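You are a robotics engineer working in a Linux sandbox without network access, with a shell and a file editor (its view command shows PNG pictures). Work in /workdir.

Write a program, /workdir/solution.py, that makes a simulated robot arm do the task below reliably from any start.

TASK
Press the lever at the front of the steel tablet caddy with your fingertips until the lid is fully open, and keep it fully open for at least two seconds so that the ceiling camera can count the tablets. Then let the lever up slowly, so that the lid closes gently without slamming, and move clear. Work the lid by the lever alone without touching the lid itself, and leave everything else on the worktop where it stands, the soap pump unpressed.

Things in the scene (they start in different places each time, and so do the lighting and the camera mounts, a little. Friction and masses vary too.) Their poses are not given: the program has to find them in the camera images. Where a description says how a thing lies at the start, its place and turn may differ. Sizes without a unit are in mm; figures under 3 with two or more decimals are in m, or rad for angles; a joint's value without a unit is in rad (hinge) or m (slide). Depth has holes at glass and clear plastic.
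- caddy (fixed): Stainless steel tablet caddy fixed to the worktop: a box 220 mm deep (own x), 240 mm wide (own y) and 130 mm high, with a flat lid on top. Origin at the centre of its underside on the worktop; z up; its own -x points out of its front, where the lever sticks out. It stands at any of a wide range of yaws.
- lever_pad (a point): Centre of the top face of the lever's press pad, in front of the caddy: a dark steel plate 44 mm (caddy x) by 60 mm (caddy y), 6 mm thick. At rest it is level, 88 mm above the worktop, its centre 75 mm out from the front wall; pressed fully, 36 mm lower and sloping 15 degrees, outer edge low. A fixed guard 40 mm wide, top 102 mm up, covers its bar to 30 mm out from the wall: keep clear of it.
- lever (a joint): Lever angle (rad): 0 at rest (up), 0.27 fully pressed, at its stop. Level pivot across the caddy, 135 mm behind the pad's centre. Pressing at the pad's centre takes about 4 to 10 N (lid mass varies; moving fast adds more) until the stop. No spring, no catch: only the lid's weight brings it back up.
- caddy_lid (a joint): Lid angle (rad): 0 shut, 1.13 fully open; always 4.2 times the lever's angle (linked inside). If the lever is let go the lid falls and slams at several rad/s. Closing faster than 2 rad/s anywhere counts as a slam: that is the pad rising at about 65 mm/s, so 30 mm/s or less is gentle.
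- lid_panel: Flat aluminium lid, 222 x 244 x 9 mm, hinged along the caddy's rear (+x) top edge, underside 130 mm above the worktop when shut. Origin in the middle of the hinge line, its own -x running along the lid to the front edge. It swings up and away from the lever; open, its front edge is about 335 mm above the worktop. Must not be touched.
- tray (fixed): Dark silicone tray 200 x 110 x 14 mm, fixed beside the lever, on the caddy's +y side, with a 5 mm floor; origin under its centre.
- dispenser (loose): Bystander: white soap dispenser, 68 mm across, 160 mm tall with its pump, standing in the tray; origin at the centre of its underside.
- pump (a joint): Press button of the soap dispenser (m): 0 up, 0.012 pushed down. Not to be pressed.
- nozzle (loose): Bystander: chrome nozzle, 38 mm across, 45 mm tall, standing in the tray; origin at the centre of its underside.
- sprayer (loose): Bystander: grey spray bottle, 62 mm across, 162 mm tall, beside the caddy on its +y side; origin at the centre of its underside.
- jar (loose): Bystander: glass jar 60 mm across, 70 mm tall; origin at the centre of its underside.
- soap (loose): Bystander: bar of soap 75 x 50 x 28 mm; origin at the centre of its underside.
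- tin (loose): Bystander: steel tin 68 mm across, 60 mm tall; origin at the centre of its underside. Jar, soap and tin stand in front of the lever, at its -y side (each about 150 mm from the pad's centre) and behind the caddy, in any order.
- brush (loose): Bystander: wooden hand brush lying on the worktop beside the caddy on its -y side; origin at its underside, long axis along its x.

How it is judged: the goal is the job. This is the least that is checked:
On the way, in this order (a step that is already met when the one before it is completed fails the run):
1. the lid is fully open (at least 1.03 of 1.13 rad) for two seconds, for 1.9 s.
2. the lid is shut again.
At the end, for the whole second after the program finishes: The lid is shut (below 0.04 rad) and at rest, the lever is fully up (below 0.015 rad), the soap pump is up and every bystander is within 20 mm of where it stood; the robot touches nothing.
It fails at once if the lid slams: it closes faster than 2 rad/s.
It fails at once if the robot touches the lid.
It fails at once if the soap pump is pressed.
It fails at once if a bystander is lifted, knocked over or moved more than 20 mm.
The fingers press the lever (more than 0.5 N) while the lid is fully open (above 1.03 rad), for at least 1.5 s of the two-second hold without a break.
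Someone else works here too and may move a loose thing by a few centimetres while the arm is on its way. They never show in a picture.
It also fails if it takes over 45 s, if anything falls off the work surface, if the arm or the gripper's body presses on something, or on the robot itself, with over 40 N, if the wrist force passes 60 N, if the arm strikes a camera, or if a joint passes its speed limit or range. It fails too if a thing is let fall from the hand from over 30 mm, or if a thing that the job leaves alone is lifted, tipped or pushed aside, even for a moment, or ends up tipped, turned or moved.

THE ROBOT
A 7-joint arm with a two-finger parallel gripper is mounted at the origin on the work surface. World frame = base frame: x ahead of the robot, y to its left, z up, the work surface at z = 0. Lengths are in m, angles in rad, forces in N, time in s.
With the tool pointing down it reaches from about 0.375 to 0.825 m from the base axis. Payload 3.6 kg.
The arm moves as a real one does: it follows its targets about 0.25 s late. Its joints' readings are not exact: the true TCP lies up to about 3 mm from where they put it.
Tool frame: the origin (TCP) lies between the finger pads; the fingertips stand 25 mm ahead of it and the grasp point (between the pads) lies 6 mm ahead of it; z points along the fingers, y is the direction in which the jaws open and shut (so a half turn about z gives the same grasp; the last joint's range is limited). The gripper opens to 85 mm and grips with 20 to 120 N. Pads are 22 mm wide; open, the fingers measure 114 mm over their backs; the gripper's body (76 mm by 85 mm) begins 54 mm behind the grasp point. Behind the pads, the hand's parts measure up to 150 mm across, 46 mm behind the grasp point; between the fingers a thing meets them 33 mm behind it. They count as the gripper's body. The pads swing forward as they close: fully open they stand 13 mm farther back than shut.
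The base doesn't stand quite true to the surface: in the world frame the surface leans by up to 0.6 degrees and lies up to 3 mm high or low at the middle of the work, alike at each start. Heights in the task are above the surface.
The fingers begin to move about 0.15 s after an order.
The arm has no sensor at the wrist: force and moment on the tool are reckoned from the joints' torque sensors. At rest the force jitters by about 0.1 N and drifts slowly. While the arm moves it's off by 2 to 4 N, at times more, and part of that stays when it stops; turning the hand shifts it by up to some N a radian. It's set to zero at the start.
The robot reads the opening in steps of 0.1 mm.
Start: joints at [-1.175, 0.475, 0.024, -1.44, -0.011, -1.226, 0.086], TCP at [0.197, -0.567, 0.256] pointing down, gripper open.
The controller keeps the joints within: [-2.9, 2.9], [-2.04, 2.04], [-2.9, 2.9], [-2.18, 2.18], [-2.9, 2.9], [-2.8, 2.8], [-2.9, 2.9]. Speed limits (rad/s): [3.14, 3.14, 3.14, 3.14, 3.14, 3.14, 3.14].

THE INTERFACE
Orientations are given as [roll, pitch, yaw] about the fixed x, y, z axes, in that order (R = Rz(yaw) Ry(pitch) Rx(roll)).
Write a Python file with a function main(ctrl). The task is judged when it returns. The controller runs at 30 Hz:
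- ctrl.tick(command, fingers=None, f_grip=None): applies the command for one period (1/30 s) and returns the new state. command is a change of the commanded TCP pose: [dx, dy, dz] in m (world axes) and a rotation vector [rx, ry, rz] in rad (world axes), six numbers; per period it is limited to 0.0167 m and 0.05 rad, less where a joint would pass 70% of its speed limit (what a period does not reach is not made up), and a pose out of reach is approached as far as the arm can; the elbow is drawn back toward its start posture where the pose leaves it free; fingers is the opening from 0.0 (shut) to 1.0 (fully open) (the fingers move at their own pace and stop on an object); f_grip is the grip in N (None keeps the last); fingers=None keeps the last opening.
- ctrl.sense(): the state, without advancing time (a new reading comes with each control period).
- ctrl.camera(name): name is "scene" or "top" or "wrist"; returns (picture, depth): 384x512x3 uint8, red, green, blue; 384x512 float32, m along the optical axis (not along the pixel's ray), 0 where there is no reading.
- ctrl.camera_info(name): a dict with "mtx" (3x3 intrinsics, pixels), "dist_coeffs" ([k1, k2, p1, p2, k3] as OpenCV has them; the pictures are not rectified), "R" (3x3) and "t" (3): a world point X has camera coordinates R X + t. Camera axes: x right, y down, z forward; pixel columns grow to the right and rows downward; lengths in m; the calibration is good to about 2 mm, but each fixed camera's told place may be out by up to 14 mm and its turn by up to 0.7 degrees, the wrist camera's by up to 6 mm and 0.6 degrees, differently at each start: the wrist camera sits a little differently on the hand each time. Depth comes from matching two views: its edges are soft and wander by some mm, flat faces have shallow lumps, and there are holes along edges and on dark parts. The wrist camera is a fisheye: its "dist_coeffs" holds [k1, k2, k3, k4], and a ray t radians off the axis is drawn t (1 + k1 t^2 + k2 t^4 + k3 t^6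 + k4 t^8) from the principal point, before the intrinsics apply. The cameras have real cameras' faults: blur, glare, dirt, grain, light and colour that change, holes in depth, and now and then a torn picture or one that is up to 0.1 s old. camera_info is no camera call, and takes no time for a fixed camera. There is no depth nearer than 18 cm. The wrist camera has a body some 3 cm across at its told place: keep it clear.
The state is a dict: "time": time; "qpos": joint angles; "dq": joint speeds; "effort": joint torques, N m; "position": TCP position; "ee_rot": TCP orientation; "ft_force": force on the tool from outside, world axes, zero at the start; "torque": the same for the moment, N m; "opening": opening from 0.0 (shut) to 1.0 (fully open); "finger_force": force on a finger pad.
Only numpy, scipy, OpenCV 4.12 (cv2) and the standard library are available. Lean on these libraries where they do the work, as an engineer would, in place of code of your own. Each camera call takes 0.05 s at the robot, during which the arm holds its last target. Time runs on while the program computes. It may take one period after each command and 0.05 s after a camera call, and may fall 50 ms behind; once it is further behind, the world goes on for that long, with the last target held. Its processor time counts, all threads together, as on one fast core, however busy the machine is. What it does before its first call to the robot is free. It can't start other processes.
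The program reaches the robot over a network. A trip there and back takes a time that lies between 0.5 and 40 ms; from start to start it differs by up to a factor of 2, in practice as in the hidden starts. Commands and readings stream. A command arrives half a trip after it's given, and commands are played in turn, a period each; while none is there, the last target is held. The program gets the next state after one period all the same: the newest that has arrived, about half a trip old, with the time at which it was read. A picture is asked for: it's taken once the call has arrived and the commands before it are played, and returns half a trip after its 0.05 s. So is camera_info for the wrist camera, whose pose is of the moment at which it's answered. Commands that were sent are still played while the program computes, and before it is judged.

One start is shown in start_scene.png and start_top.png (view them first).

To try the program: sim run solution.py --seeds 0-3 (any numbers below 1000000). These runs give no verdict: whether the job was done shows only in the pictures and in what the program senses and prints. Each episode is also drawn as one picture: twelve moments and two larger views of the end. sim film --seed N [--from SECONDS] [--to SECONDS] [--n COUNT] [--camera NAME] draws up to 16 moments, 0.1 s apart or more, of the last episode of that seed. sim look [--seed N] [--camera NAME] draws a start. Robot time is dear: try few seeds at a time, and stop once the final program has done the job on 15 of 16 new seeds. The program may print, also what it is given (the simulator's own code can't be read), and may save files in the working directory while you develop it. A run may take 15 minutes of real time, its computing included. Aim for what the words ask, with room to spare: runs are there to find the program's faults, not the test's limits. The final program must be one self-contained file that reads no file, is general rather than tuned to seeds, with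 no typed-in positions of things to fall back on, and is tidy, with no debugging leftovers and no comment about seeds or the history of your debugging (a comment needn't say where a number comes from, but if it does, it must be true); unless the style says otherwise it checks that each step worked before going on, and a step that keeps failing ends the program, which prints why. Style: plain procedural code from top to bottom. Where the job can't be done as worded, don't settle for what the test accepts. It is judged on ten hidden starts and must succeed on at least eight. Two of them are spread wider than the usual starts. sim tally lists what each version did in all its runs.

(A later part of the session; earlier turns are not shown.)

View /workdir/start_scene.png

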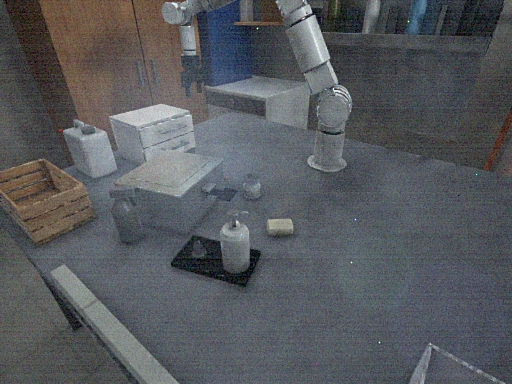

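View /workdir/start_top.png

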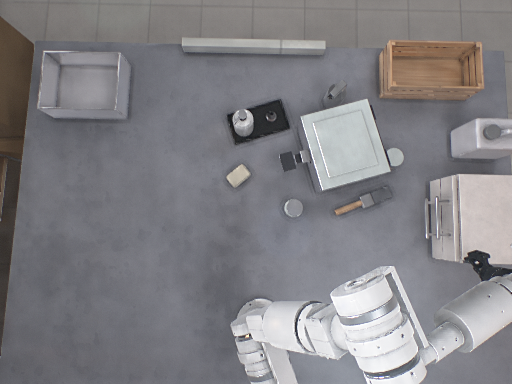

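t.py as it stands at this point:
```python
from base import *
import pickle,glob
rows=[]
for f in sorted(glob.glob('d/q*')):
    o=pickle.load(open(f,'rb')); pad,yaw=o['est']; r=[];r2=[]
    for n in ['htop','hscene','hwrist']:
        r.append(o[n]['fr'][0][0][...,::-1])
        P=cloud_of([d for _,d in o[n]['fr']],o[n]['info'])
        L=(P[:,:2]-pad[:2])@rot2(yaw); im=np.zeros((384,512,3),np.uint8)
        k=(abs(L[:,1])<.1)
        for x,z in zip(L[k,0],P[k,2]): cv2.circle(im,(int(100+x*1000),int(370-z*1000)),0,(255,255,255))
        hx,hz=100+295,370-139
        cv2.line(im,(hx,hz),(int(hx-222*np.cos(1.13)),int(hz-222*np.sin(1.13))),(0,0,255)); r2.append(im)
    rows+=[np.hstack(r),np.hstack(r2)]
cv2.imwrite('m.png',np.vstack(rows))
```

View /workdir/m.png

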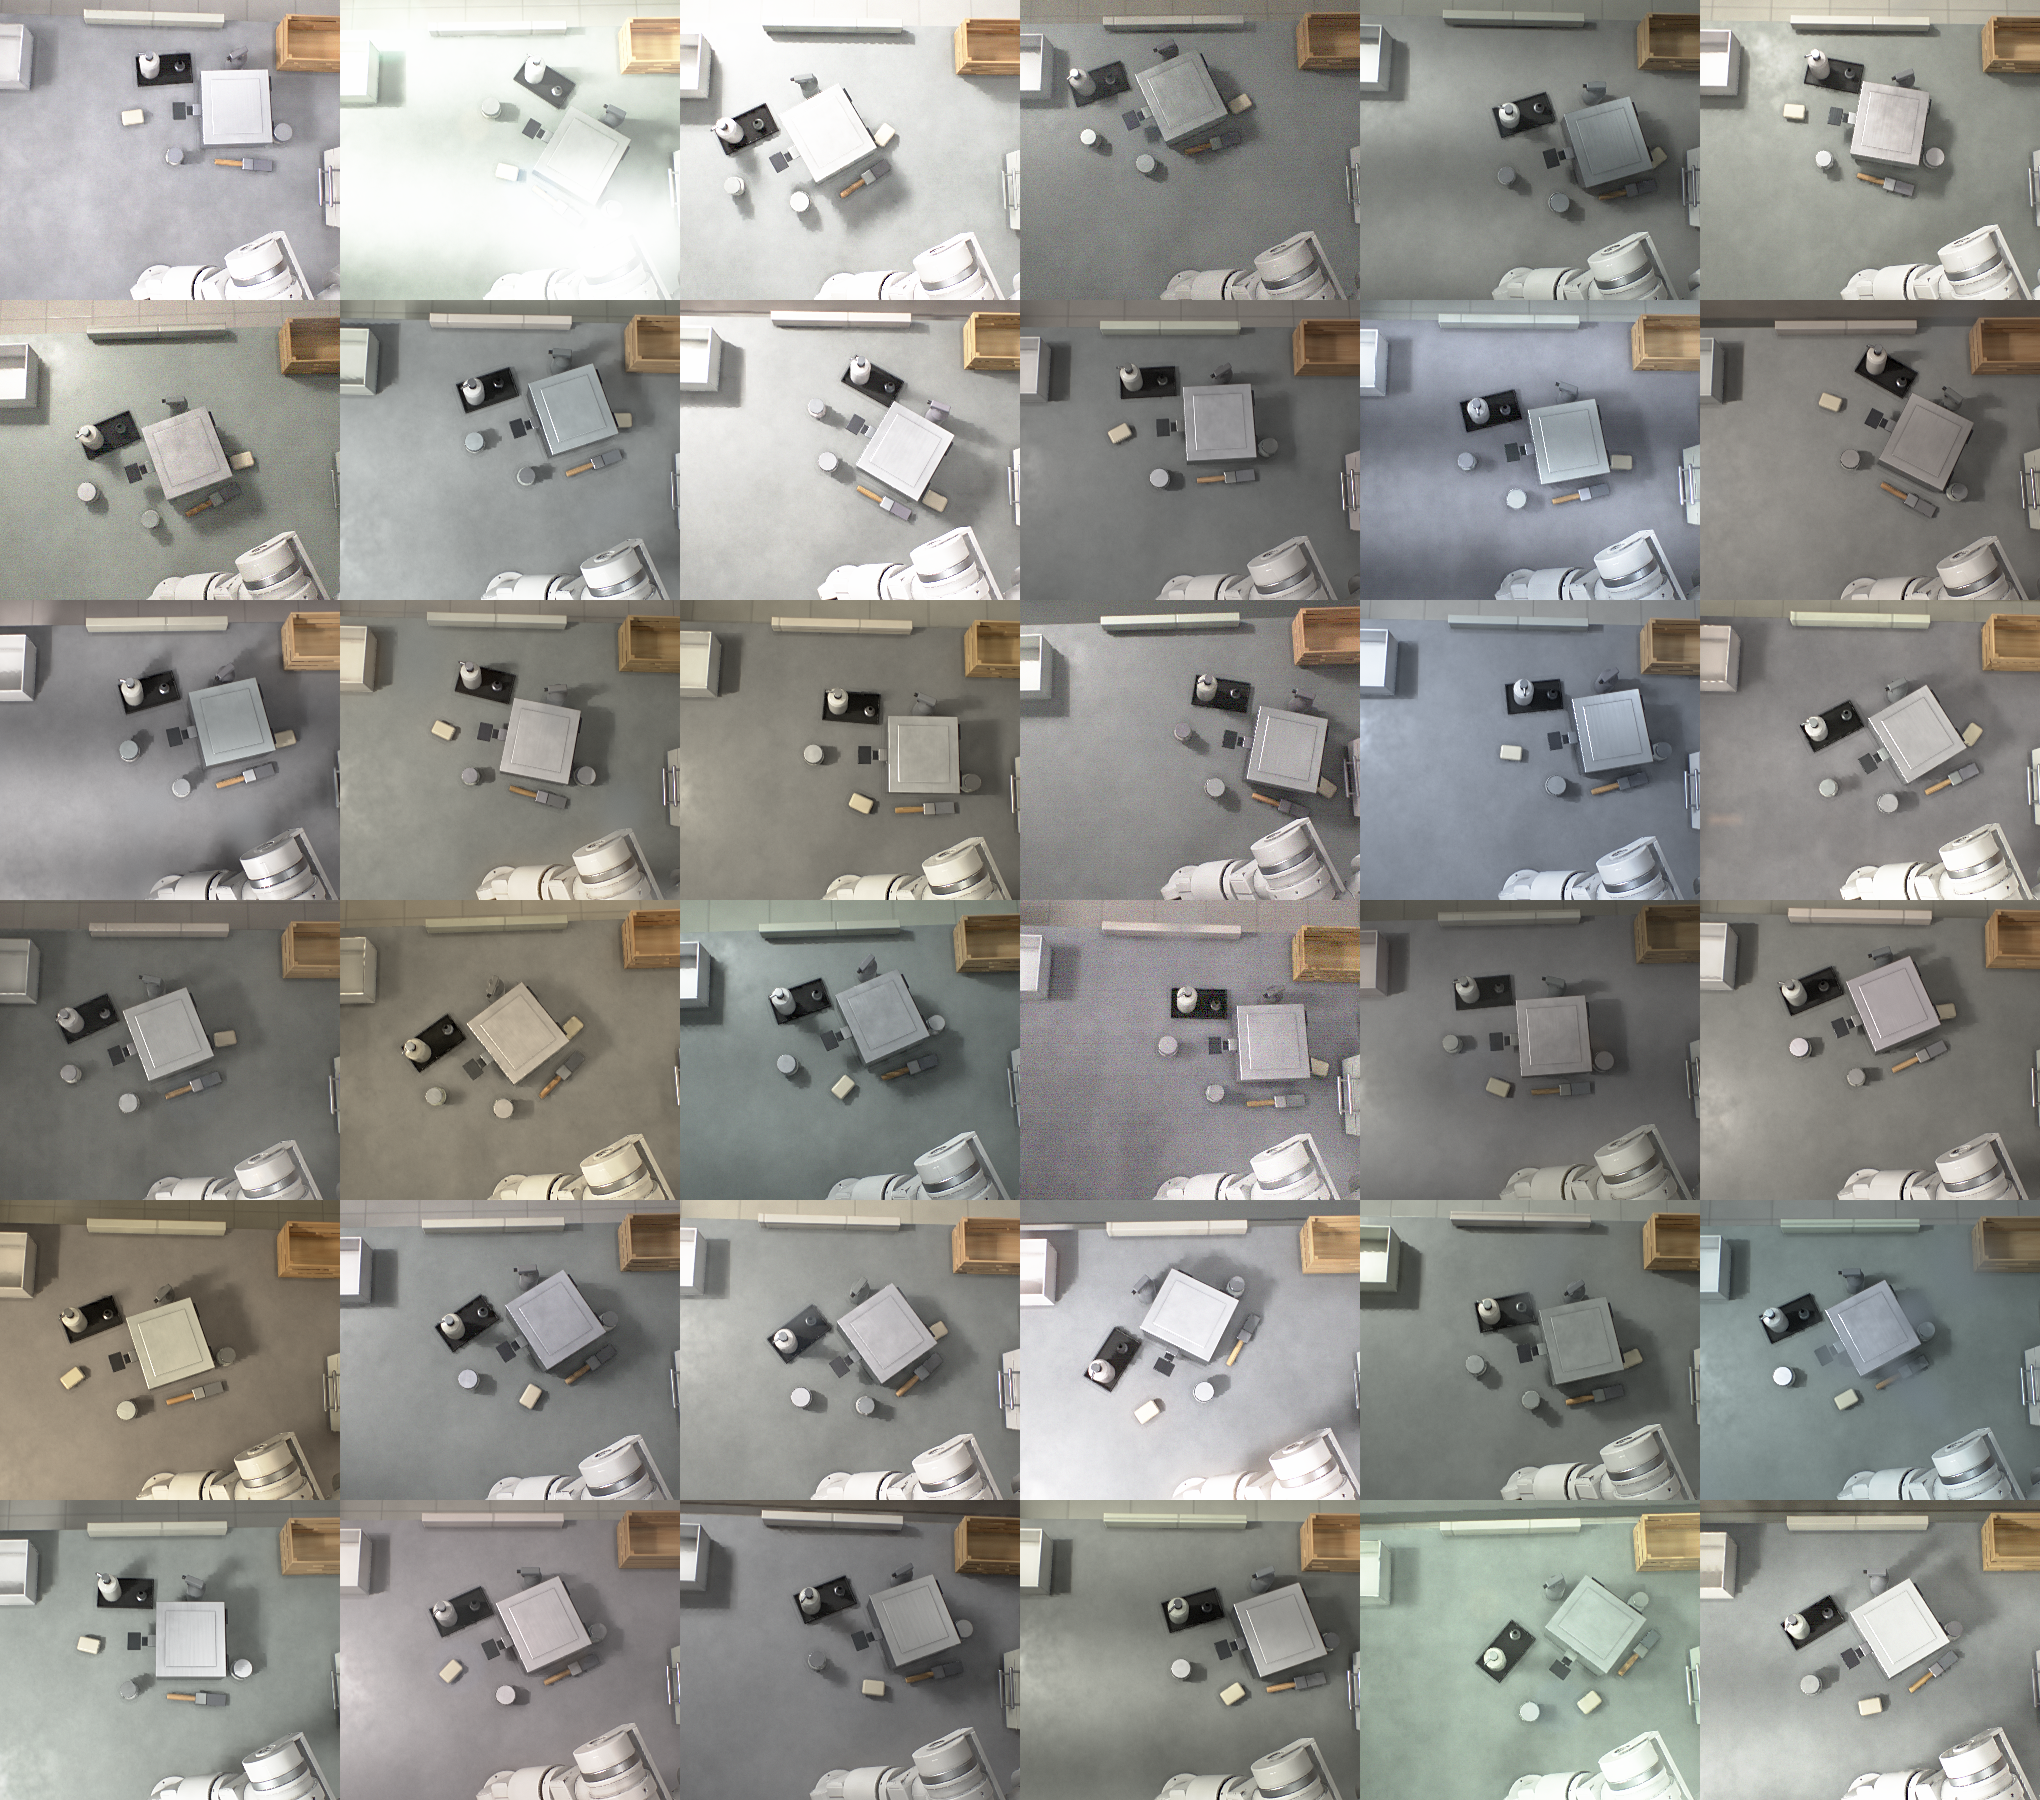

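```bash
cd /workdir; cat > solution.py <<'E'
"""Open the tablet caddy by its lever, hold it open, and let it shut gently.

A fixed camera finds the caddy, and the wrist camera then measures the lever's
pad. The shut fingertips ride the pad down to its stop and back up.

"Lever frame": origin under the pad's centre, with the caddy's axes (x points
from the pad to the caddy). Units are m, rad, N and s.
"""
import cv2
import numpy as np
from scipy.spatial.transform import Rotation

PERIOD = 1 / 30

# The caddy, in the lever frame. A rectangle is (x of centre, length, width).
PAD = (0.0, 0.044, 0.060)
PAD_SURROUND = (0.0, 0.064, 0.080)
BAR = (0.030, 0.060, 0.040)
LID = (0.184, 0.222, 0.244)
LID_SURROUND = (0.184, 0.272, 0.294)
PAD_HEIGHT = 0.088
LID_HEIGHT = 0.139
HINGE_X = 0.295
LEVER_LENGTH = 0.135
LEVER_TRAVEL = 0.036
LID_OPEN = 1.06
LID_SHUT = 0.04

# The hand and its moves.
FINGERTIP = 0.025         # ahead of the TCP
GRIP = 30.0
MAX_HAND_TURN = 2.65      # from the arm's heading, to keep the last joint in range
NEAR_REACH = 0.42         # nearer than this, the hand leans to spare the elbow
WRIST_LENGTH = 0.30
MAX_LEAN = 0.17
TRAVEL_HEIGHT = 0.33
LOOK_HEIGHT = 0.24
BUMP_FORCE = 25.0

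# The stroke. Its depth is measured down from the pad's rest height.
START_DEPTH = -0.015
CREEP_DEPTH = LEVER_TRAVEL - 0.009
MAX_DEPTH = LEVER_TRAVEL + 0.012
STROKE_SPEED = 0.012
CREEP_SPEED = 0.003
STOP_FORCES = (12.0, 20.0, 28.0)   # one for each try at reaching the stop
HOLD_TIME = 2.5
HOLD_FORCE = 5.0


# ---------------------------------------------------------------- seeing

def wrap(angle):
    return (angle + np.pi) % (2 * np.pi) - np.pi


def heading(yaw):
    return np.array([np.cos(yaw), np.sin(yaw), 0.0])


def to_lever_frame(points, pad, yaw):
    return Rotation.from_euler("z", -yaw).apply(points - [pad[0], pad[1], 0.0])


def inside(x, y, rectangle):
    centre, length, width = rectangle
    return (np.abs(x - centre) <= length / 2) & (np.abs(y) <= width / 2)


def scan(ctrl, camera, frames=5):
    """World points from the median of a few depth pictures, holes left out."""
    depths = np.sort([ctrl.camera(camera)[1] for _ in range(frames)], axis=0)
    holes = (depths == 0).sum(axis=0)
    rows, cols = np.nonzero(holes < frames - 1)
    if len(rows) == 0:
        return np.empty((0, 3))
    depth = depths[(holes[rows, cols] + frames) // 2, rows, cols]
    info = ctrl.camera_info(camera)
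    undistort = cv2.fisheye.undistortPoints if camera == "wrist" else cv2.undistortPoints
    pixels = np.column_stack([cols, rows]).astype(float)[:, None]
    rays = undistort(pixels, np.asarray(info["mtx"]), np.asarray(info["dist_coeffs"]))[:, 0]
    points = np.column_stack([rays * depth[:, None], depth])
    return (points - info["t"]) @ np.asarray(info["R"])


def level(points):
    """The points with z as height above the worktop, and the worktop's plane."""
    points = points[np.hypot(points[:, 0], points[:, 1]) < 1.0]
    low = points[np.abs(points[:, 2]) < 0.04][::5]
    if len(low) < 200:
        return np.empty((0, 3)), np.zeros(3)
    terms = np.column_stack([low[:, :2], np.ones(len(low))])
    plane = np.array([0.0, 0.0, np.median(low[:, 2])])
    for band in (0.02, 0.01, 0.006, 0.004):
        on = np.abs(low[:, 2] - terms @ plane) < band
        plane = np.linalg.lstsq(terms[on], low[on, 2], rcond=None)[0]
    heights = points[:, 2] - points[:, :2] @ plane[:2] - plane[2]
    return np.column_stack([points[:, :2], heights]), plane


def slice_map(points, height, band, cell, reach):
    """Plan view, indexed [x, y] and centred on the origin, of what lies at a height."""
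    at = points[np.abs(points[:, 2] - height) < band]
    count = 2 * round(reach / cell) + 1
    span = [-count * cell / 2, count * cell / 2]
    hits = np.histogram2d(at[:, 0], at[:, 1], bins=count, range=[span, span])[0]
    return (hits > 0).astype(np.float32)


def stencil_grid(cell, reach):
    steps = round(reach / cell)
    return np.mgrid[-steps:steps + 1, -steps:steps + 1] * cell


def correlate(image, stencil):
    return cv2.filter2D(image, -1, stencil.astype(np.float32), borderType=cv2.BORDER_CONSTANT)


def peak(scores, cell):
    """The best score of a plan view, and its place."""
    index = np.array(np.unravel_index(scores.argmax(), scores.shape))
    return scores.max(), np.append((index - len(scores) // 2) * cell, 0.0)


def match_caddy(points):
    """Fit the lid's and the pad's outlines to levelled points: (pad, yaw) or None."""
    cell = 0.005
    tops = slice_map(points, LID_HEIGHT, 0.015, cell, 1.0)
    _, centre = peak(cv2.blur(tops, (round(LID[1] / cell),) * 2), cell)
    lid_map = slice_map(points - centre, LID_HEIGHT, 0.015, cell, 0.30)
    pad_map = slice_map(points - centre, PAD_HEIGHT, 0.012, cell, 0.30)
    gx, gy = stencil_grid(cell, 0.22)
    fits = []
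    for yaw in np.radians(np.arange(-180, 180, 2)):
        x = gx * np.cos(yaw) + gy * np.sin(yaw) + LID[0]
        y = gy * np.cos(yaw) - gx * np.sin(yaw)
        lid, pad = inside(x, y, LID), inside(x, y, PAD)
        lid_fit = correlate(lid_map, (2.0 * lid - inside(x, y, LID_SURROUND)) / lid.sum())
        pad_fit = correlate(pad_map, pad / pad.sum())
        score, place = peak(lid_fit + 0.15 * pad_fit, cell)
        best = (lid_fit + 0.15 * pad_fit).argmax()
        fits.append((score, lid_fit.flat[best], pad_fit.flat[best], yaw, centre + place))
    _, lid_seen, pad_seen, yaw, centre = max(fits, key=lambda fit: fit[0])
    if lid_seen < 0.5 or pad_seen < 0.25:
        return None
    return centre - LID[0] * heading(yaw), yaw


def match_pad(points, guess, yaw):
    """Fit the pad's outline to levelled points near a guess: its place or None."""
    cell = 0.001
    pad_map = slice_map(to_lever_frame(points, guess, yaw), PAD_HEIGHT, 0.008, cell, 0.09)
    pad_map = cv2.morphologyEx(pad_map, cv2.MORPH_CLOSE, np.ones((5, 5)))
    x, y = stencil_grid(cell, 0.04)
    pad = inside(x, y, PAD)
    empty = inside(x, y, PAD_SURROUND) & ~pad & ~inside(x, y, BAR)
    scores = correlate(pad_map, (1.0 * pad - empty) / pad.sum())
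    score, place = peak(cv2.GaussianBlur(scores, (0, 0), 2), cell)
    if score < 0.5:
        return None
    return guess + Rotation.from_euler("z", yaw).apply(place)


def fit_lid_angle(points):
    """The lid's angle from levelled points in the lever frame, and their count."""
    side = np.column_stack([HINGE_X - points[:, 0], points[:, 2] - LID_HEIGHT])
    radius = np.linalg.norm(side, axis=1)
    side = side[(np.abs(points[:, 1]) < 0.09) & (side[:, 1] > -0.012)
                & (radius > 0.04) & (radius < 0.19)]
    on_lid = side[:0]
    for angle in np.arange(0.0, 1.3, 0.02):
        off = side @ [-np.sin(angle), np.cos(angle)]
        for shift in np.arange(-0.032, 0.033, 0.004):
            near = np.abs(off - shift) < 0.005
            if near.sum() > len(on_lid):
                on_lid = side[near]
    if len(on_lid) < 150:
        return np.nan, 0
    along, up = cv2.fitLine(on_lid.astype(np.float32), cv2.DIST_L2, 0, 0.01, 0.01)[:2, 0]
    return float(np.arctan2(up * np.sign(along), abs(along))), len(on_lid)


def lid_angle(ctrl, pad, yaw):
    """The lid's angle from the fixed camera that sees more of it; nan if neither does."""
    fits = [fit_lid_angle(to_lever_frame(level(scan(ctrl, camera, 3))[0], pad, yaw))
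            for camera in ("top", "scene")]
    return max(fits, key=lambda fit: fit[1])[0]


def find_caddy(ctrl):
    for camera in ("top", "top", "scene", "scene"):
        found = match_caddy(level(scan(ctrl, camera))[0])
        if found is not None:
            return found
    raise RuntimeError("neither fixed camera shows the caddy with its lever")


def measure_pad(ctrl, guess, yaw):
    """The centre of the pad's top by the wrist camera, and the levelled points seen."""
    for _ in range(3):
        points, plane = level(scan(ctrl, "wrist"))
        pad = match_pad(points, guess, yaw) if len(points) else None
        if pad is not None:
            pad[2] = plane @ [pad[0], pad[1], 1.0] + PAD_HEIGHT
            return pad, points
    return None, points


def way_is_clear(points, pad, yaw):
    """Whether nothing taller than the pad stands where the hand will come down."""
    x, y, z = to_lever_frame(points, pad, yaw).T
    in_the_way = inside(x, y, (-0.035, 0.110, 0.150)) & (z > 0.105) & (z < 0.19)
    return in_the_way.sum() < 40


# ---------------------------------------------------------------- moving

def bearing(point):
    return np.arctan2(point[1], point[0])


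def wait(ctrl, seconds):
    return [ctrl.tick(np.zeros(6)) for _ in range(round(seconds / PERIOD))]


def settle(ctrl):
    wait(ctrl, 0.3)
    for _ in range(10):
        state = wait(ctrl, 0.1)[-1]
        if np.abs(state["dq"]).max() < 0.01:
            break
    return state


def hand_pose(yaw, lean):
    """Fingers down, turned to a yaw, then leaned by a rotation vector."""
    return Rotation.from_rotvec(lean) * Rotation.from_euler("xyz", [np.pi, 0.0, yaw])


def glide(ctrl, goal, yaw, lean, speed):
    """One smooth move on an arc about the base, with the fingers shut."""
    state = ctrl.sense()
    position, rest_force = np.array(state["position"]), np.array(state["ft_force"])
    pose = first_pose = Rotation.from_euler("xyz", state["ee_rot"])
    start = np.array([np.hypot(*position[:2]), bearing(position), position[2]])
    change = np.array([np.hypot(*goal[:2]), bearing(goal), goal[2]]) - start
    # Yaws count from the arm's heading, so the last joint turns the way it has room.
    spin = wrap(yaw - bearing(goal)) - wrap(state["ee_rot"][2] - start[1]) + change[1]
    tip = (hand_pose(yaw, lean).inv() * Rotation.from_euler("z", spin) * pose).inv().as_rotvec()
    length = np.linalg.norm(change * [1.0, start[0] + max(change[0], 0.0), 1.0])
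    duration = max(length / speed, abs(spin) / 0.9, np.linalg.norm(tip) / 0.3, 0.4)
    for phase in np.linspace(0.0, np.pi, round(duration / PERIOD) + 1)[1:]:
        done = (1 - np.cos(phase)) / 2
        radius, angle, height = start + done * change
        next_position = radius * heading(angle) + [0.0, 0.0, height]
        next_pose = Rotation.from_euler("z", done * spin) * first_pose * Rotation.from_rotvec(done * tip)
        turn = (next_pose * pose.inv()).as_rotvec()
        state = ctrl.tick(np.concatenate([next_position - position, turn]), 0.0, GRIP)
        position, pose = next_position, next_pose
        if np.linalg.norm(state["ft_force"] - rest_force) > BUMP_FORCE:
            raise RuntimeError("the hand bumped into something")


def move(ctrl, goal, yaw, lean=(0.0, 0.0, 0.0), speed=0.3, tolerance=0.01):
    for _ in range(3):
        glide(ctrl, goal, yaw, lean, speed)
        state = settle(ctrl)
        askew = Rotation.from_euler("xyz", state["ee_rot"]) * hand_pose(yaw, lean).inv()
        if np.linalg.norm(state["position"] - goal) < tolerance and askew.magnitude() < 0.05:
            return
    raise RuntimeError(f"the arm cannot reach {np.round(goal, 3)}")


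def at_height(point, height):
    return np.array([point[0], point[1], height])


def reachable_yaw(yaw, point):
    return bearing(point) + np.clip(wrap(yaw - bearing(point)), -MAX_HAND_TURN, MAX_HAND_TURN)


def lean_for(point):
    """A lean that moves the wrist away from the base when the point is very near it."""
    angle = np.clip((NEAR_REACH - np.hypot(*point[:2])) / WRIST_LENGTH, 0.0, MAX_LEAN)
    return angle * heading(bearing(point) + np.pi / 2)


# ---------------------------------------------------------------- the lever

def pad_path(depth, yaw):
    """How far the pad's centre has moved on its arc at a stroke depth."""
    inward = LEVER_LENGTH - np.sqrt(LEVER_LENGTH ** 2 - max(depth, 0.0) ** 2)
    return inward * heading(yaw) - [0.0, 0.0, depth]


def stroke(ctrl, yaw, depth, goal, speed, force_limit=np.inf):
    """Follow the pad's arc to a depth or until the upward force passes a limit."""
    for next_depth in np.linspace(depth, goal, int(abs(goal - depth) / speed / PERIOD) + 2)[1:]:
        step = pad_path(next_depth, yaw) - pad_path(depth, yaw)
        state = ctrl.tick(np.concatenate([step, np.zeros(3)]))
        depth = next_depth
        if state["ft_force"][2] > force_limit:
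            break
    return depth


def open_and_hold(ctrl, pad, yaw):
    """Press the lever to its stop and hold it: the depth reached, and any fault."""
    unloaded = np.mean([state["ft_force"][2] for state in wait(ctrl, 0.2)])
    depth = stroke(ctrl, yaw, START_DEPTH, CREEP_DEPTH, STROKE_SPEED, unloaded + STOP_FORCES[1])
    for force in STOP_FORCES:
        depth = stroke(ctrl, yaw, depth, MAX_DEPTH, CREEP_SPEED, unloaded + force)
        wait(ctrl, 0.3)
        angle = lid_angle(ctrl, pad, yaw)
        if not angle > LID_OPEN:
            fault = f"the lid was not seen fully open (angle {angle:.2f} rad)"
            continue
        pushes = [state["ft_force"][2] - unloaded for state in wait(ctrl, HOLD_TIME)]
        if min(pushes) > HOLD_FORCE:
            print(f"lid held open at {angle:.2f} rad for {HOLD_TIME} s, "
                  f"pressing with {min(pushes):.0f} to {max(pushes):.0f} N")
            return depth, None
        fault = "the lever did not stay against its stop"
    return depth, fault


def let_up(ctrl, yaw, depth):
    """Ease the load off the stop, then follow the lever up until the fingers are free."""
    depth = stroke(ctrl, yaw, depth, depth - 0.004, CREEP_SPEED)
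    stroke(ctrl, yaw, depth, START_DEPTH, STROKE_SPEED)
    settle(ctrl)


# ---------------------------------------------------------------- the job

def do_job(ctrl):
    guess, yaw = find_caddy(ctrl)

    # The hand presses with its camera on the side away from the lid.
    press_yaw = reachable_yaw(yaw + np.pi, guess)
    opposite_yaw = reachable_yaw(press_yaw + np.pi, guess)
    state = ctrl.sense()
    move(ctrl, at_height(state["position"], TRAVEL_HEIGHT), state["ee_rot"][2])
    move(ctrl, at_height(guess, TRAVEL_HEIGHT), opposite_yaw)

    # Two looks half a turn apart: their mean cancels the wrist camera's mounting error.
    sightings = []
    for hand_yaw in (opposite_yaw, press_yaw):
        lookout = at_height(guess - 0.025 * heading(hand_yaw), LOOK_HEIGHT)
        move(ctrl, lookout, hand_yaw, lean_for(lookout))
        pad, points = measure_pad(ctrl, guess, yaw)
        if pad is not None:
            sightings.append(pad)
    if not sightings:
        raise RuntimeError("the wrist camera does not show the lever's pad")
    if np.linalg.norm(sightings[0] - sightings[-1]) > 0.03:
        raise RuntimeError("the two looks at the lever's pad disagree")
    pad = np.mean(sightings, axis=0)
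    print(f"pad at {np.round(pad, 3)}, caddy yaw {np.degrees(yaw):.0f} deg")
    if not way_is_clear(points, pad, yaw):
        raise RuntimeError("something stands too near the lever for the hand to fit")
    if ctrl.sense()["opening"] > 0.05:
        raise RuntimeError("the fingers did not shut")

    # The tips aim just outside the pad's centre, as their inner edge bears on its slope.
    lean = lean_for(pad)
    tips = pad - 0.003 * heading(yaw) + pad_path(START_DEPTH, yaw)
    ready = tips - hand_pose(press_yaw, lean).apply([0.0, 0.0, FINGERTIP])
    move(ctrl, at_height(ready, LOOK_HEIGHT - 0.04), press_yaw, lean, speed=0.15)
    move(ctrl, ready, press_yaw, lean, speed=0.1, tolerance=0.003)

    depth, fault = open_and_hold(ctrl, pad, yaw)
    let_up(ctrl, yaw, depth)
    move(ctrl, at_height(ready, TRAVEL_HEIGHT), press_yaw, lean, speed=0.2)
    if fault:
        raise RuntimeError(fault)

    for _ in range(3):
        angle = lid_angle(ctrl, pad, yaw)
        if angle < LID_SHUT:
            print(f"lid shut ({angle:.2f} rad), hand clear")
            return
    raise RuntimeError(f"the lid was not seen shut (angle {angle:.2f} rad)")


def main(ctrl):
    try:
        do_job(ctrl)
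    except RuntimeError as reason:
        print(f"stopped: {reason}")
E
cat > t.py <<'E'
import solution as S,pickle,glob,numpy as np,time
class C:
    def __init__(s,fr,info): s.fr=fr;s.i=0;s.info=info
    def camera(s,n): s.i+=1; return s.fr[s.i%len(s.fr)]
    def camera_info(s,n): return s.info
for f in sorted(glob.glob('d/g*')):
    o=pickle.load(open(f,'rb'))
    for n in ['top','scene']:
        t=time.process_time();P=S.level(S.scan(C(o[n],o[n+'_info']),n))[0]; r=S.match_caddy(P);print(n,r[0],np.degrees(r[1]),time.process_time()-t,S.fit_lid_angle(S.to_lever_frame(P,*r)))
for f in sorted(glob.glob('d/p*')):
    o=pickle.load(open(f,'rb')); g,y=o['est']
    for n in ['w0','w2']:
        p,P=S.measure_pad(C(o[n]['fr'],o[n]['info']),np.r_[g,0],y);print(p,S.way_is_clear(P,p,y))
for f in sorted(glob.glob('d/q*')):
    o=pickle.load(open(f,'rb')); g,y=o['est']
    for n in ['top','scene']:
        t=time.process_time();print(n,S.fit_lid_angle(S.to_lever_frame(S.level(S.scan(C(o['h'+n]['fr'],o['h'+n]['info']),n,3))[0],g,y)),time.process_time()-t)
print(S.match_caddy(np.empty((0,3))))
print(S.fit_lid_angle(S.to_lever_frame(np.empty((0,3)),g,y)))
E
OMP_NUM_THREADS=1 OPENBLAS_NUM_THREADS=1 python3 t.py
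```

```text
top [0.56304874 0.08120463 0.        ] -80.0 0.44950665300000003 (0.0027363908011466265, 2438)
scene [0.53548637 0.08853441 0.        ] -76.0 0.4414522499999999 (-0.0003705424605868757, 1747)
top [0.38395915 0.19750514 0.        ] -32.0 0.4575037260000001 (-0.008789097890257835, 2432)
scene [0.39895915 0.17250514 0.        ] -32.0 0.4472462319999997 (-0.006919228937476873, 2519)
top [0.523      0.02434867 0.        ] -59.99999999999999 0.447735062 (-0.004125155042856932, 2385)
scene [0.52749486 0.03604085 0.        ] -58.00000000000001 0.4410460089999999 (0.004477301146835089, 1933)
[0.51716032 0.03106848 0.08925922] True
[0.52016453 0.02824452 0.09030773] True
[0.54078196 0.08266714 0.090383  ] True
[0.54554319 0.07446162 0.09136776] True
[0.38693606 0.18208017 0.08829073] True
[0.39215056 0.16951797 0.08941063] True
top (1.1558787822723389, 546) 0.04019767499999993
scene (1.1425285339355469, 2428) 0.03921263500000016
top (1.1282762289047241, 678) 0.04487887699999993
scene (1.1504569053649902, 1644) 0.045178927999999896
None
(nan, 0)
```

```bash
cd /workdir; cat > tail.py <<'E'

import time as _t
_main=main
class Spy:
    def __init__(s,c): s.c=c;s.L=[];s.pics=[]
    def tick(s,*a,**k): r=s.c.tick(*a,**k); s.L.append(r); return r
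    def __getattr__(s,n): return getattr(s.c,n)
_let=let_up
def let_up(c,yaw,depth):
    c.pics=[c.camera(n)[0] for n in ('top','scene','wrist')]
    i=len(c.L); _let(c,yaw,depth)
    t=np.array([r['time'] for r in c.L[i:]]);z=np.array([r['position'][2] for r in c.L[i:]])
    print('depth cmd %.1f, max rise %.1f mm/s'%(depth*1e3,1e3*np.max((z[2:]-z[:-2])/np.maximum(t[2:]-t[:-2],.05))),'q',np.round(c.L[i]['qpos'],2),'ff',c.L[i]['finger_force'],'open',c.L[i]['opening'])
def main(ctrl):
    c=Spy(ctrl); _main(c)
    q=np.array([r['qpos'] for r in c.L]); print('joint margin',np.round([2.9,2.04,2.9,2.18,2.9,2.8,2.9]-abs(q).max(0),2))
    if c.pics: cv2.imwrite(f'd/h{_t.time_ns()}.png',np.hstack(c.pics)[...,::-1])
E
cat solution.py tail.py > dev.py; sim run dev.py --seeds 11,37,31,25 || for s in 11 37 31 25; do sim run dev.py --seeds $s; done
sed 's/^NEAR_REACH = 0.42/NEAR_REACH = 0.48/' dev.py > dev_lean.py; sim run dev_lean.py --seeds 1
python3 -c "
import cv2,glob,numpy as np
cv2.imwrite('m.png',np.vstack([cv2.imread(f) for f in sorted(glob.glob('d/h*.png'))]))"
```

View /workdir/m.png

```text
seed 11: ran (35.08 s, 0.66 s of it while the program computed)
  peaks (forces smoothed over 0.04 s; joint_speed as a share of its limit): {'wrist_N': 17.87, 'joint_speed': 0.44}
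  printed:
    pad at [ 0.559 -0.066  0.086], caddy yaw -122 deg
    lid held open at 1.12 rad for 2.5 s, pressing with 16 to 18 N
    depth cmd 34.6, max rise 27.7 mm/s q [-0.02  0.61 -0.03 -1.74  0.02 -0.79 -1.07] ff 8.284915834665298 open -0.0
    lid shut (0.00 rad), hand clear
    joint margin [1.72 1.43 2.57 0.44 2.78 1.41 0.76]
seed 37: ran (34.88 s, 0.67 s of it while the program computed)
  peaks (forces smoothed over 0.04 s; joint_speed as a share of its limit): {'wrist_N': 21.26, 'joint_speed': 0.45}
  printed:
    pad at [0.437 0.097 0.083], caddy yaw -28 deg
    lid held open at 1.14 rad for 2.5 s, pressing with 17 to 19 N
    depth cmd 31.2, max rise 19.6 mm/s q [ 0.4   0.47 -0.1  -2.03  0.07 -0.64 -2.4 ] ff 10.107376724481583 open -0.0
    lid shut (0.01 rad), hand clear
    joint margin [1.72 1.56 2.58 0.14 2.82 1.41 0.49]
seed 31: ran (36.26 s, 0.71 s of it while the program computed)
  peaks (forces smoothed over 0.04 s; joint_speed as a share of its limit): {'wrist_N': 17.32, 'joint_speed': 0.44}
  printed:
    pad at [ 0.513 -0.104  0.09 ], caddy yaw -88 deg
    lid held open at 1.15 rad for 2.5 s, pressing with 18 to 19 N
    depth cmd 37.5, max rise 23.5 mm/s q [-0.08  0.56 -0.05 -1.84  0.04 -0.74 -1.76] ff 8.6315693333745 open -0.0
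    lid shut (0.01 rad), hand clear
    joint margin [1.72 1.48 2.57 0.34 2.78 1.41 1.14]
seed 25: ran (35.26 s, 0.65 s of it while the program computed)
  peaks (forces smoothed over 0.04 s; joint_speed as a share of its limit): {'wrist_N': 16.99, 'joint_speed': 0.44}
  printed:
    pad at [ 0.495 -0.141  0.086], caddy yaw -104 deg
    lid held open at 1.14 rad for 2.5 s, pressing with 17 to 18 N
    depth cmd 35.3, max rise 24.8 mm/s q [-0.15  0.55 -0.06 -1.87  0.04 -0.72 -1.56] ff 8.05993840098381 open -0.0
    lid shut (0.02 rad), hand clear
    joint margin [1.72 1.49 2.63 0.31 2.82 1.41 1.22]
seed 11 drawn, picture: /workdir/pics/film_12_11.png
seed 25 drawn, picture: /workdir/pics/film_12_25.png
seed 31 drawn, picture: /workdir/pics/film_12_31.png
seed 37 drawn, picture: /workdir/pics/film_12_37.png
4 run
seed 1: ran (37.03 s, 0.61 s of it while the program computed)
  peaks (forces smoothed over 0.04 s; joint_speed as a share of its limit): {'wrist_N': 18.86, 'joint_speed': 0.51}
  printed:
    pad at [0.39  0.177 0.089], caddy yaw -32 deg
    lid held open at 1.14 rad for 2.5 s, pressing with 18 to 19 N
    depth cmd 35.9, max rise 18.0 mm/s q [ 0.57  0.51 -0.06 -1.95  0.06 -0.85 -2.12] ff 9.063646688737208 open -0.0
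    lid shut (-0.01 rad), hand clear
    joint margin [1.72 1.53 2.55 0.23 2.82 1.34 0.78]
seed 1 drawn, picture: /workdir/pics/film_13_1.png
1 run
```

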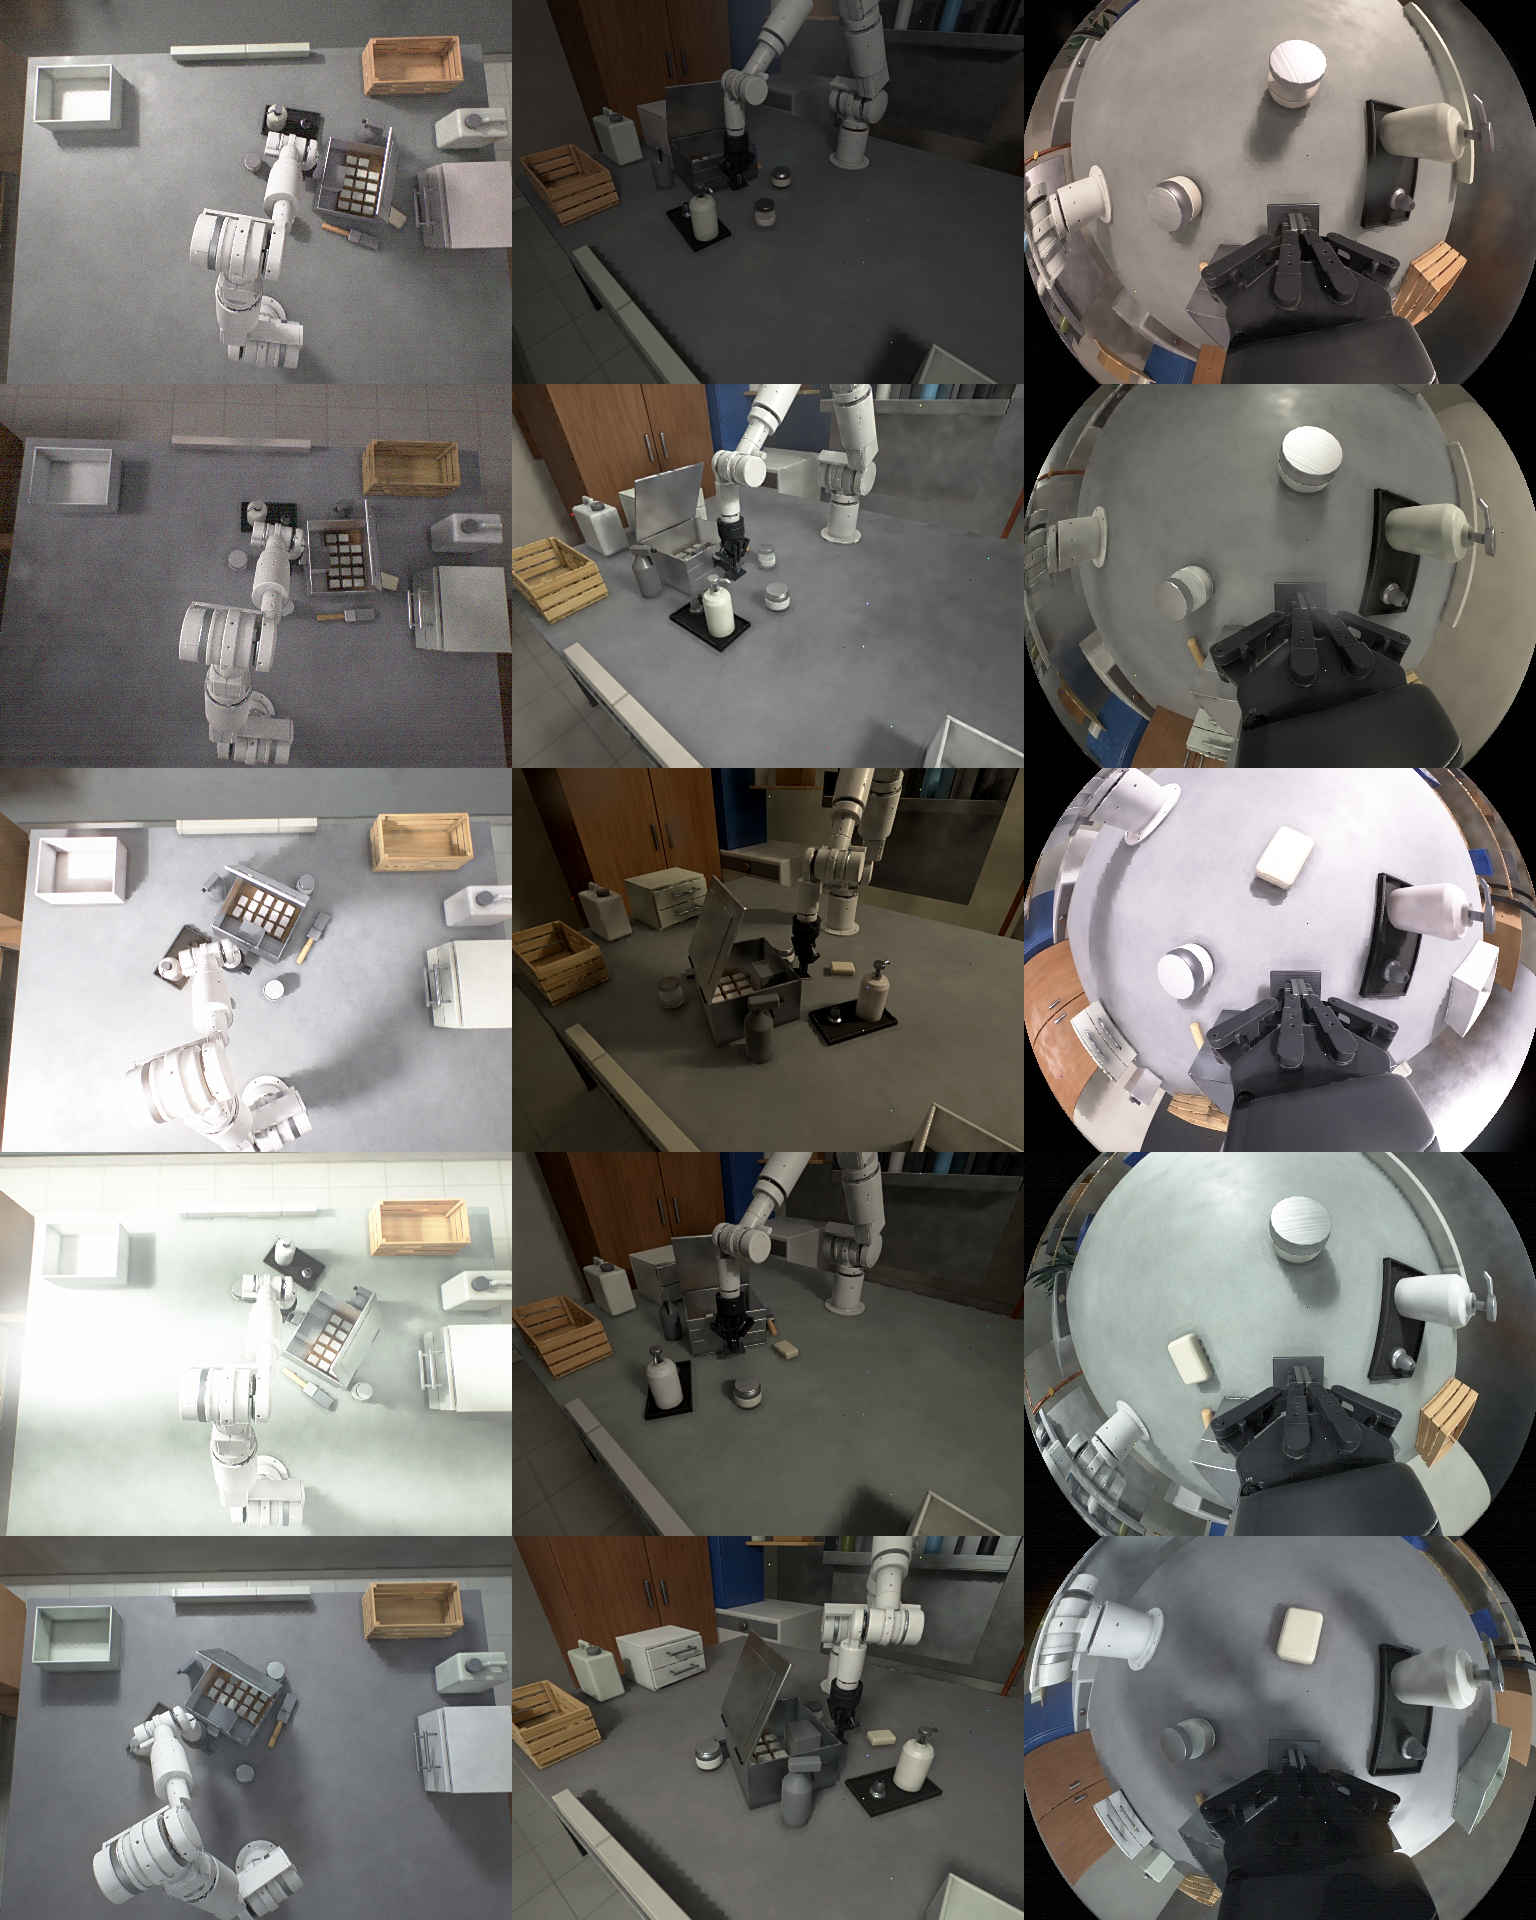

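```bash
cd /workdir; python3 - <<'E'
s=open('solution.py').read()
s=s.replace("CREEP_DEPTH = LEVER_TRAVEL - 0.009","CREEP_DEPTH = LEVER_TRAVEL - 0.015")
s=s.replace("STROKE_SPEED = 0.012\nCREEP_SPEED = 0.003\nSTOP_FORCES = (12.0, 20.0, 28.0)","PRESS_SPEED = 0.016\nCREEP_SPEED = 0.004\nRISE_SPEED = 0.012\nSTOP_FORCES = (12.0, 19.0, 26.0)")
s=s.replace("CREEP_DEPTH, STROKE_SPEED","CREEP_DEPTH, PRESS_SPEED").replace("START_DEPTH, STROKE_SPEED","START_DEPTH, RISE_SPEED")
s=s.replace("""        score, place = peak(lid_fit + 0.15 * pad_fit, cell)
        best = (lid_fit + 0.15 * pad_fit).argmax()
""","""        scores = lid_fit + 0.15 * pad_fit
        score, place = peak(scores, cell)
        best = scores.argmax()
""")
open('solution.py','w').write(s)
E
cat solution.py tail.py | sed "s/^    print('depth cmd/    print([(round(r['time'],2),round(float(r['position'][2])*1e3,1),round(float(r['ft_force'][2]),1)) for r in c.L[i::2]])\n&/" > dev.py; sim run dev.py --seeds 11
```

```text
seed 11: ran (34.45 s, 0.59 s of it while the program computed)
  peaks (forces smoothed over 0.04 s; joint_speed as a share of its limit): {'wrist_N': 18.05, 'joint_speed': 0.44}
  printed:
    pad at [ 0.559 -0.066  0.086], caddy yaw -122 deg
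    lid held open at 1.12 rad for 2.5 s, pressing with 17 to 18 N
    [(25.82, 77.9, 18.4), (25.88, 77.9, 18.4), (25.95, 77.9, 18.6), (26.02, 77.9, 18.4), (26.08, 77.9, 18.2), (26.15, 77.9, 18.2), (26.22, 77.9, 18.0), (26.28, 77.9, 18.0), (26.35, 77.9, 17.8), (26.42, 77.9, 17.3), (26.48, 77.9, 17.0), (26.55, 77.9, 16.7), (26.62, 77.9, 16.8), (26.68, 77.9, 16.7), (26.75, 77.9, 16.8), (26.82, 77.9, 17.0), (26.88, 77.9, 15.2), (26.95, 78.0, 14.6), (27.02, 78.0, 13.5), (27.08, 78.1, 11.5), (27.15, 78.2, 9.0), (27.22, 78.3, 6.9), (27.28, 78.4, 4.0), (27.35, 78.7, 0.1), (27.42, 80.0, 1.3), (27.48, 81.9, 1.0), (27.55, 83.6, 0.9), (27.62, 84.9, 1.2), (27.68, 86.2, 1.6), (27.75, 87.3, 1.6), (27.82, 88.3, 2.0), (27.88, 89.3, 2.0), (27.95, 90.2, 2.6), (28.02, 91.0, 3.0), (28.08, 91.9, 3.6), (28.15, 92.7, 4.0), (28.22, 93.6, 4.5), (28.28, 94.4, 5.1), (28.35, 95.2, 5.2), (28.42, 96.1, 4.3), (28.48, 96.9, 4.7), (28.55, 97.8, 4.5), (28.62, 98.5, 4.1), (28.68, 99.3, 4.0), (28.75, 100.2, 4.3), (28.82, 101.0, 5.2), (28.88, 101.7, 4.7), (28.95, 102.5, 5.1), (29.02, 103.3, 5.5), (29.08, 104.0, 5.3), (29.15, 104.8, 5.2), (29.22, 105.6, 5.1), (29.28, 106.4, 5.6), (29.35, 107.2, 5.9), (29.42, 108.1, 5.6), (29.48, 108.9, 6.6), (29.55, 109.7, 6.8), (29.62, 110.5, 5.9), (29.68, 111.4, 6.0), (29.75, 112.2, 5.3), (29.82, 113.0, 5.5), (29.88, 113.4, 2.0), (29.95, 113.8, 1.5), (30.02, 114.5, 1.4), (30.08, 115.4, 1.6), (30.15, 116.4, 1.0), (30.22, 117.3, 0.8), (30.28, 118.2, 1.1), (30.35, 119.1, 1.5), (30.42, 119.9, 1.1), (30.48, 120.7, 1.9), (30.55, 121.5, 1.5), (30.62, 122.3, 1.7), (30.68, 123.1, 1.5), (30.75, 123.9, 1.2), (30.82, 124.6, 2.1), (30.88, 125.0, 1.7), (30.95, 125.3, 1.8), (31.02, 125.5, 1.8)]
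    depth cmd 35.0, max rise 28.0 mm/s q [-0.02  0.62 -0.03 -1.74  0.02 -0.79 -1.07] ff 8.452093563973904 open -0.0
    lid shut (-0.00 rad), hand clear
    joint margin [1.72 1.42 2.57 0.44 2.78 1.41 0.76]
seed 11 drawn, picture: /workdir/pics/film_14_11.png
1 run
```

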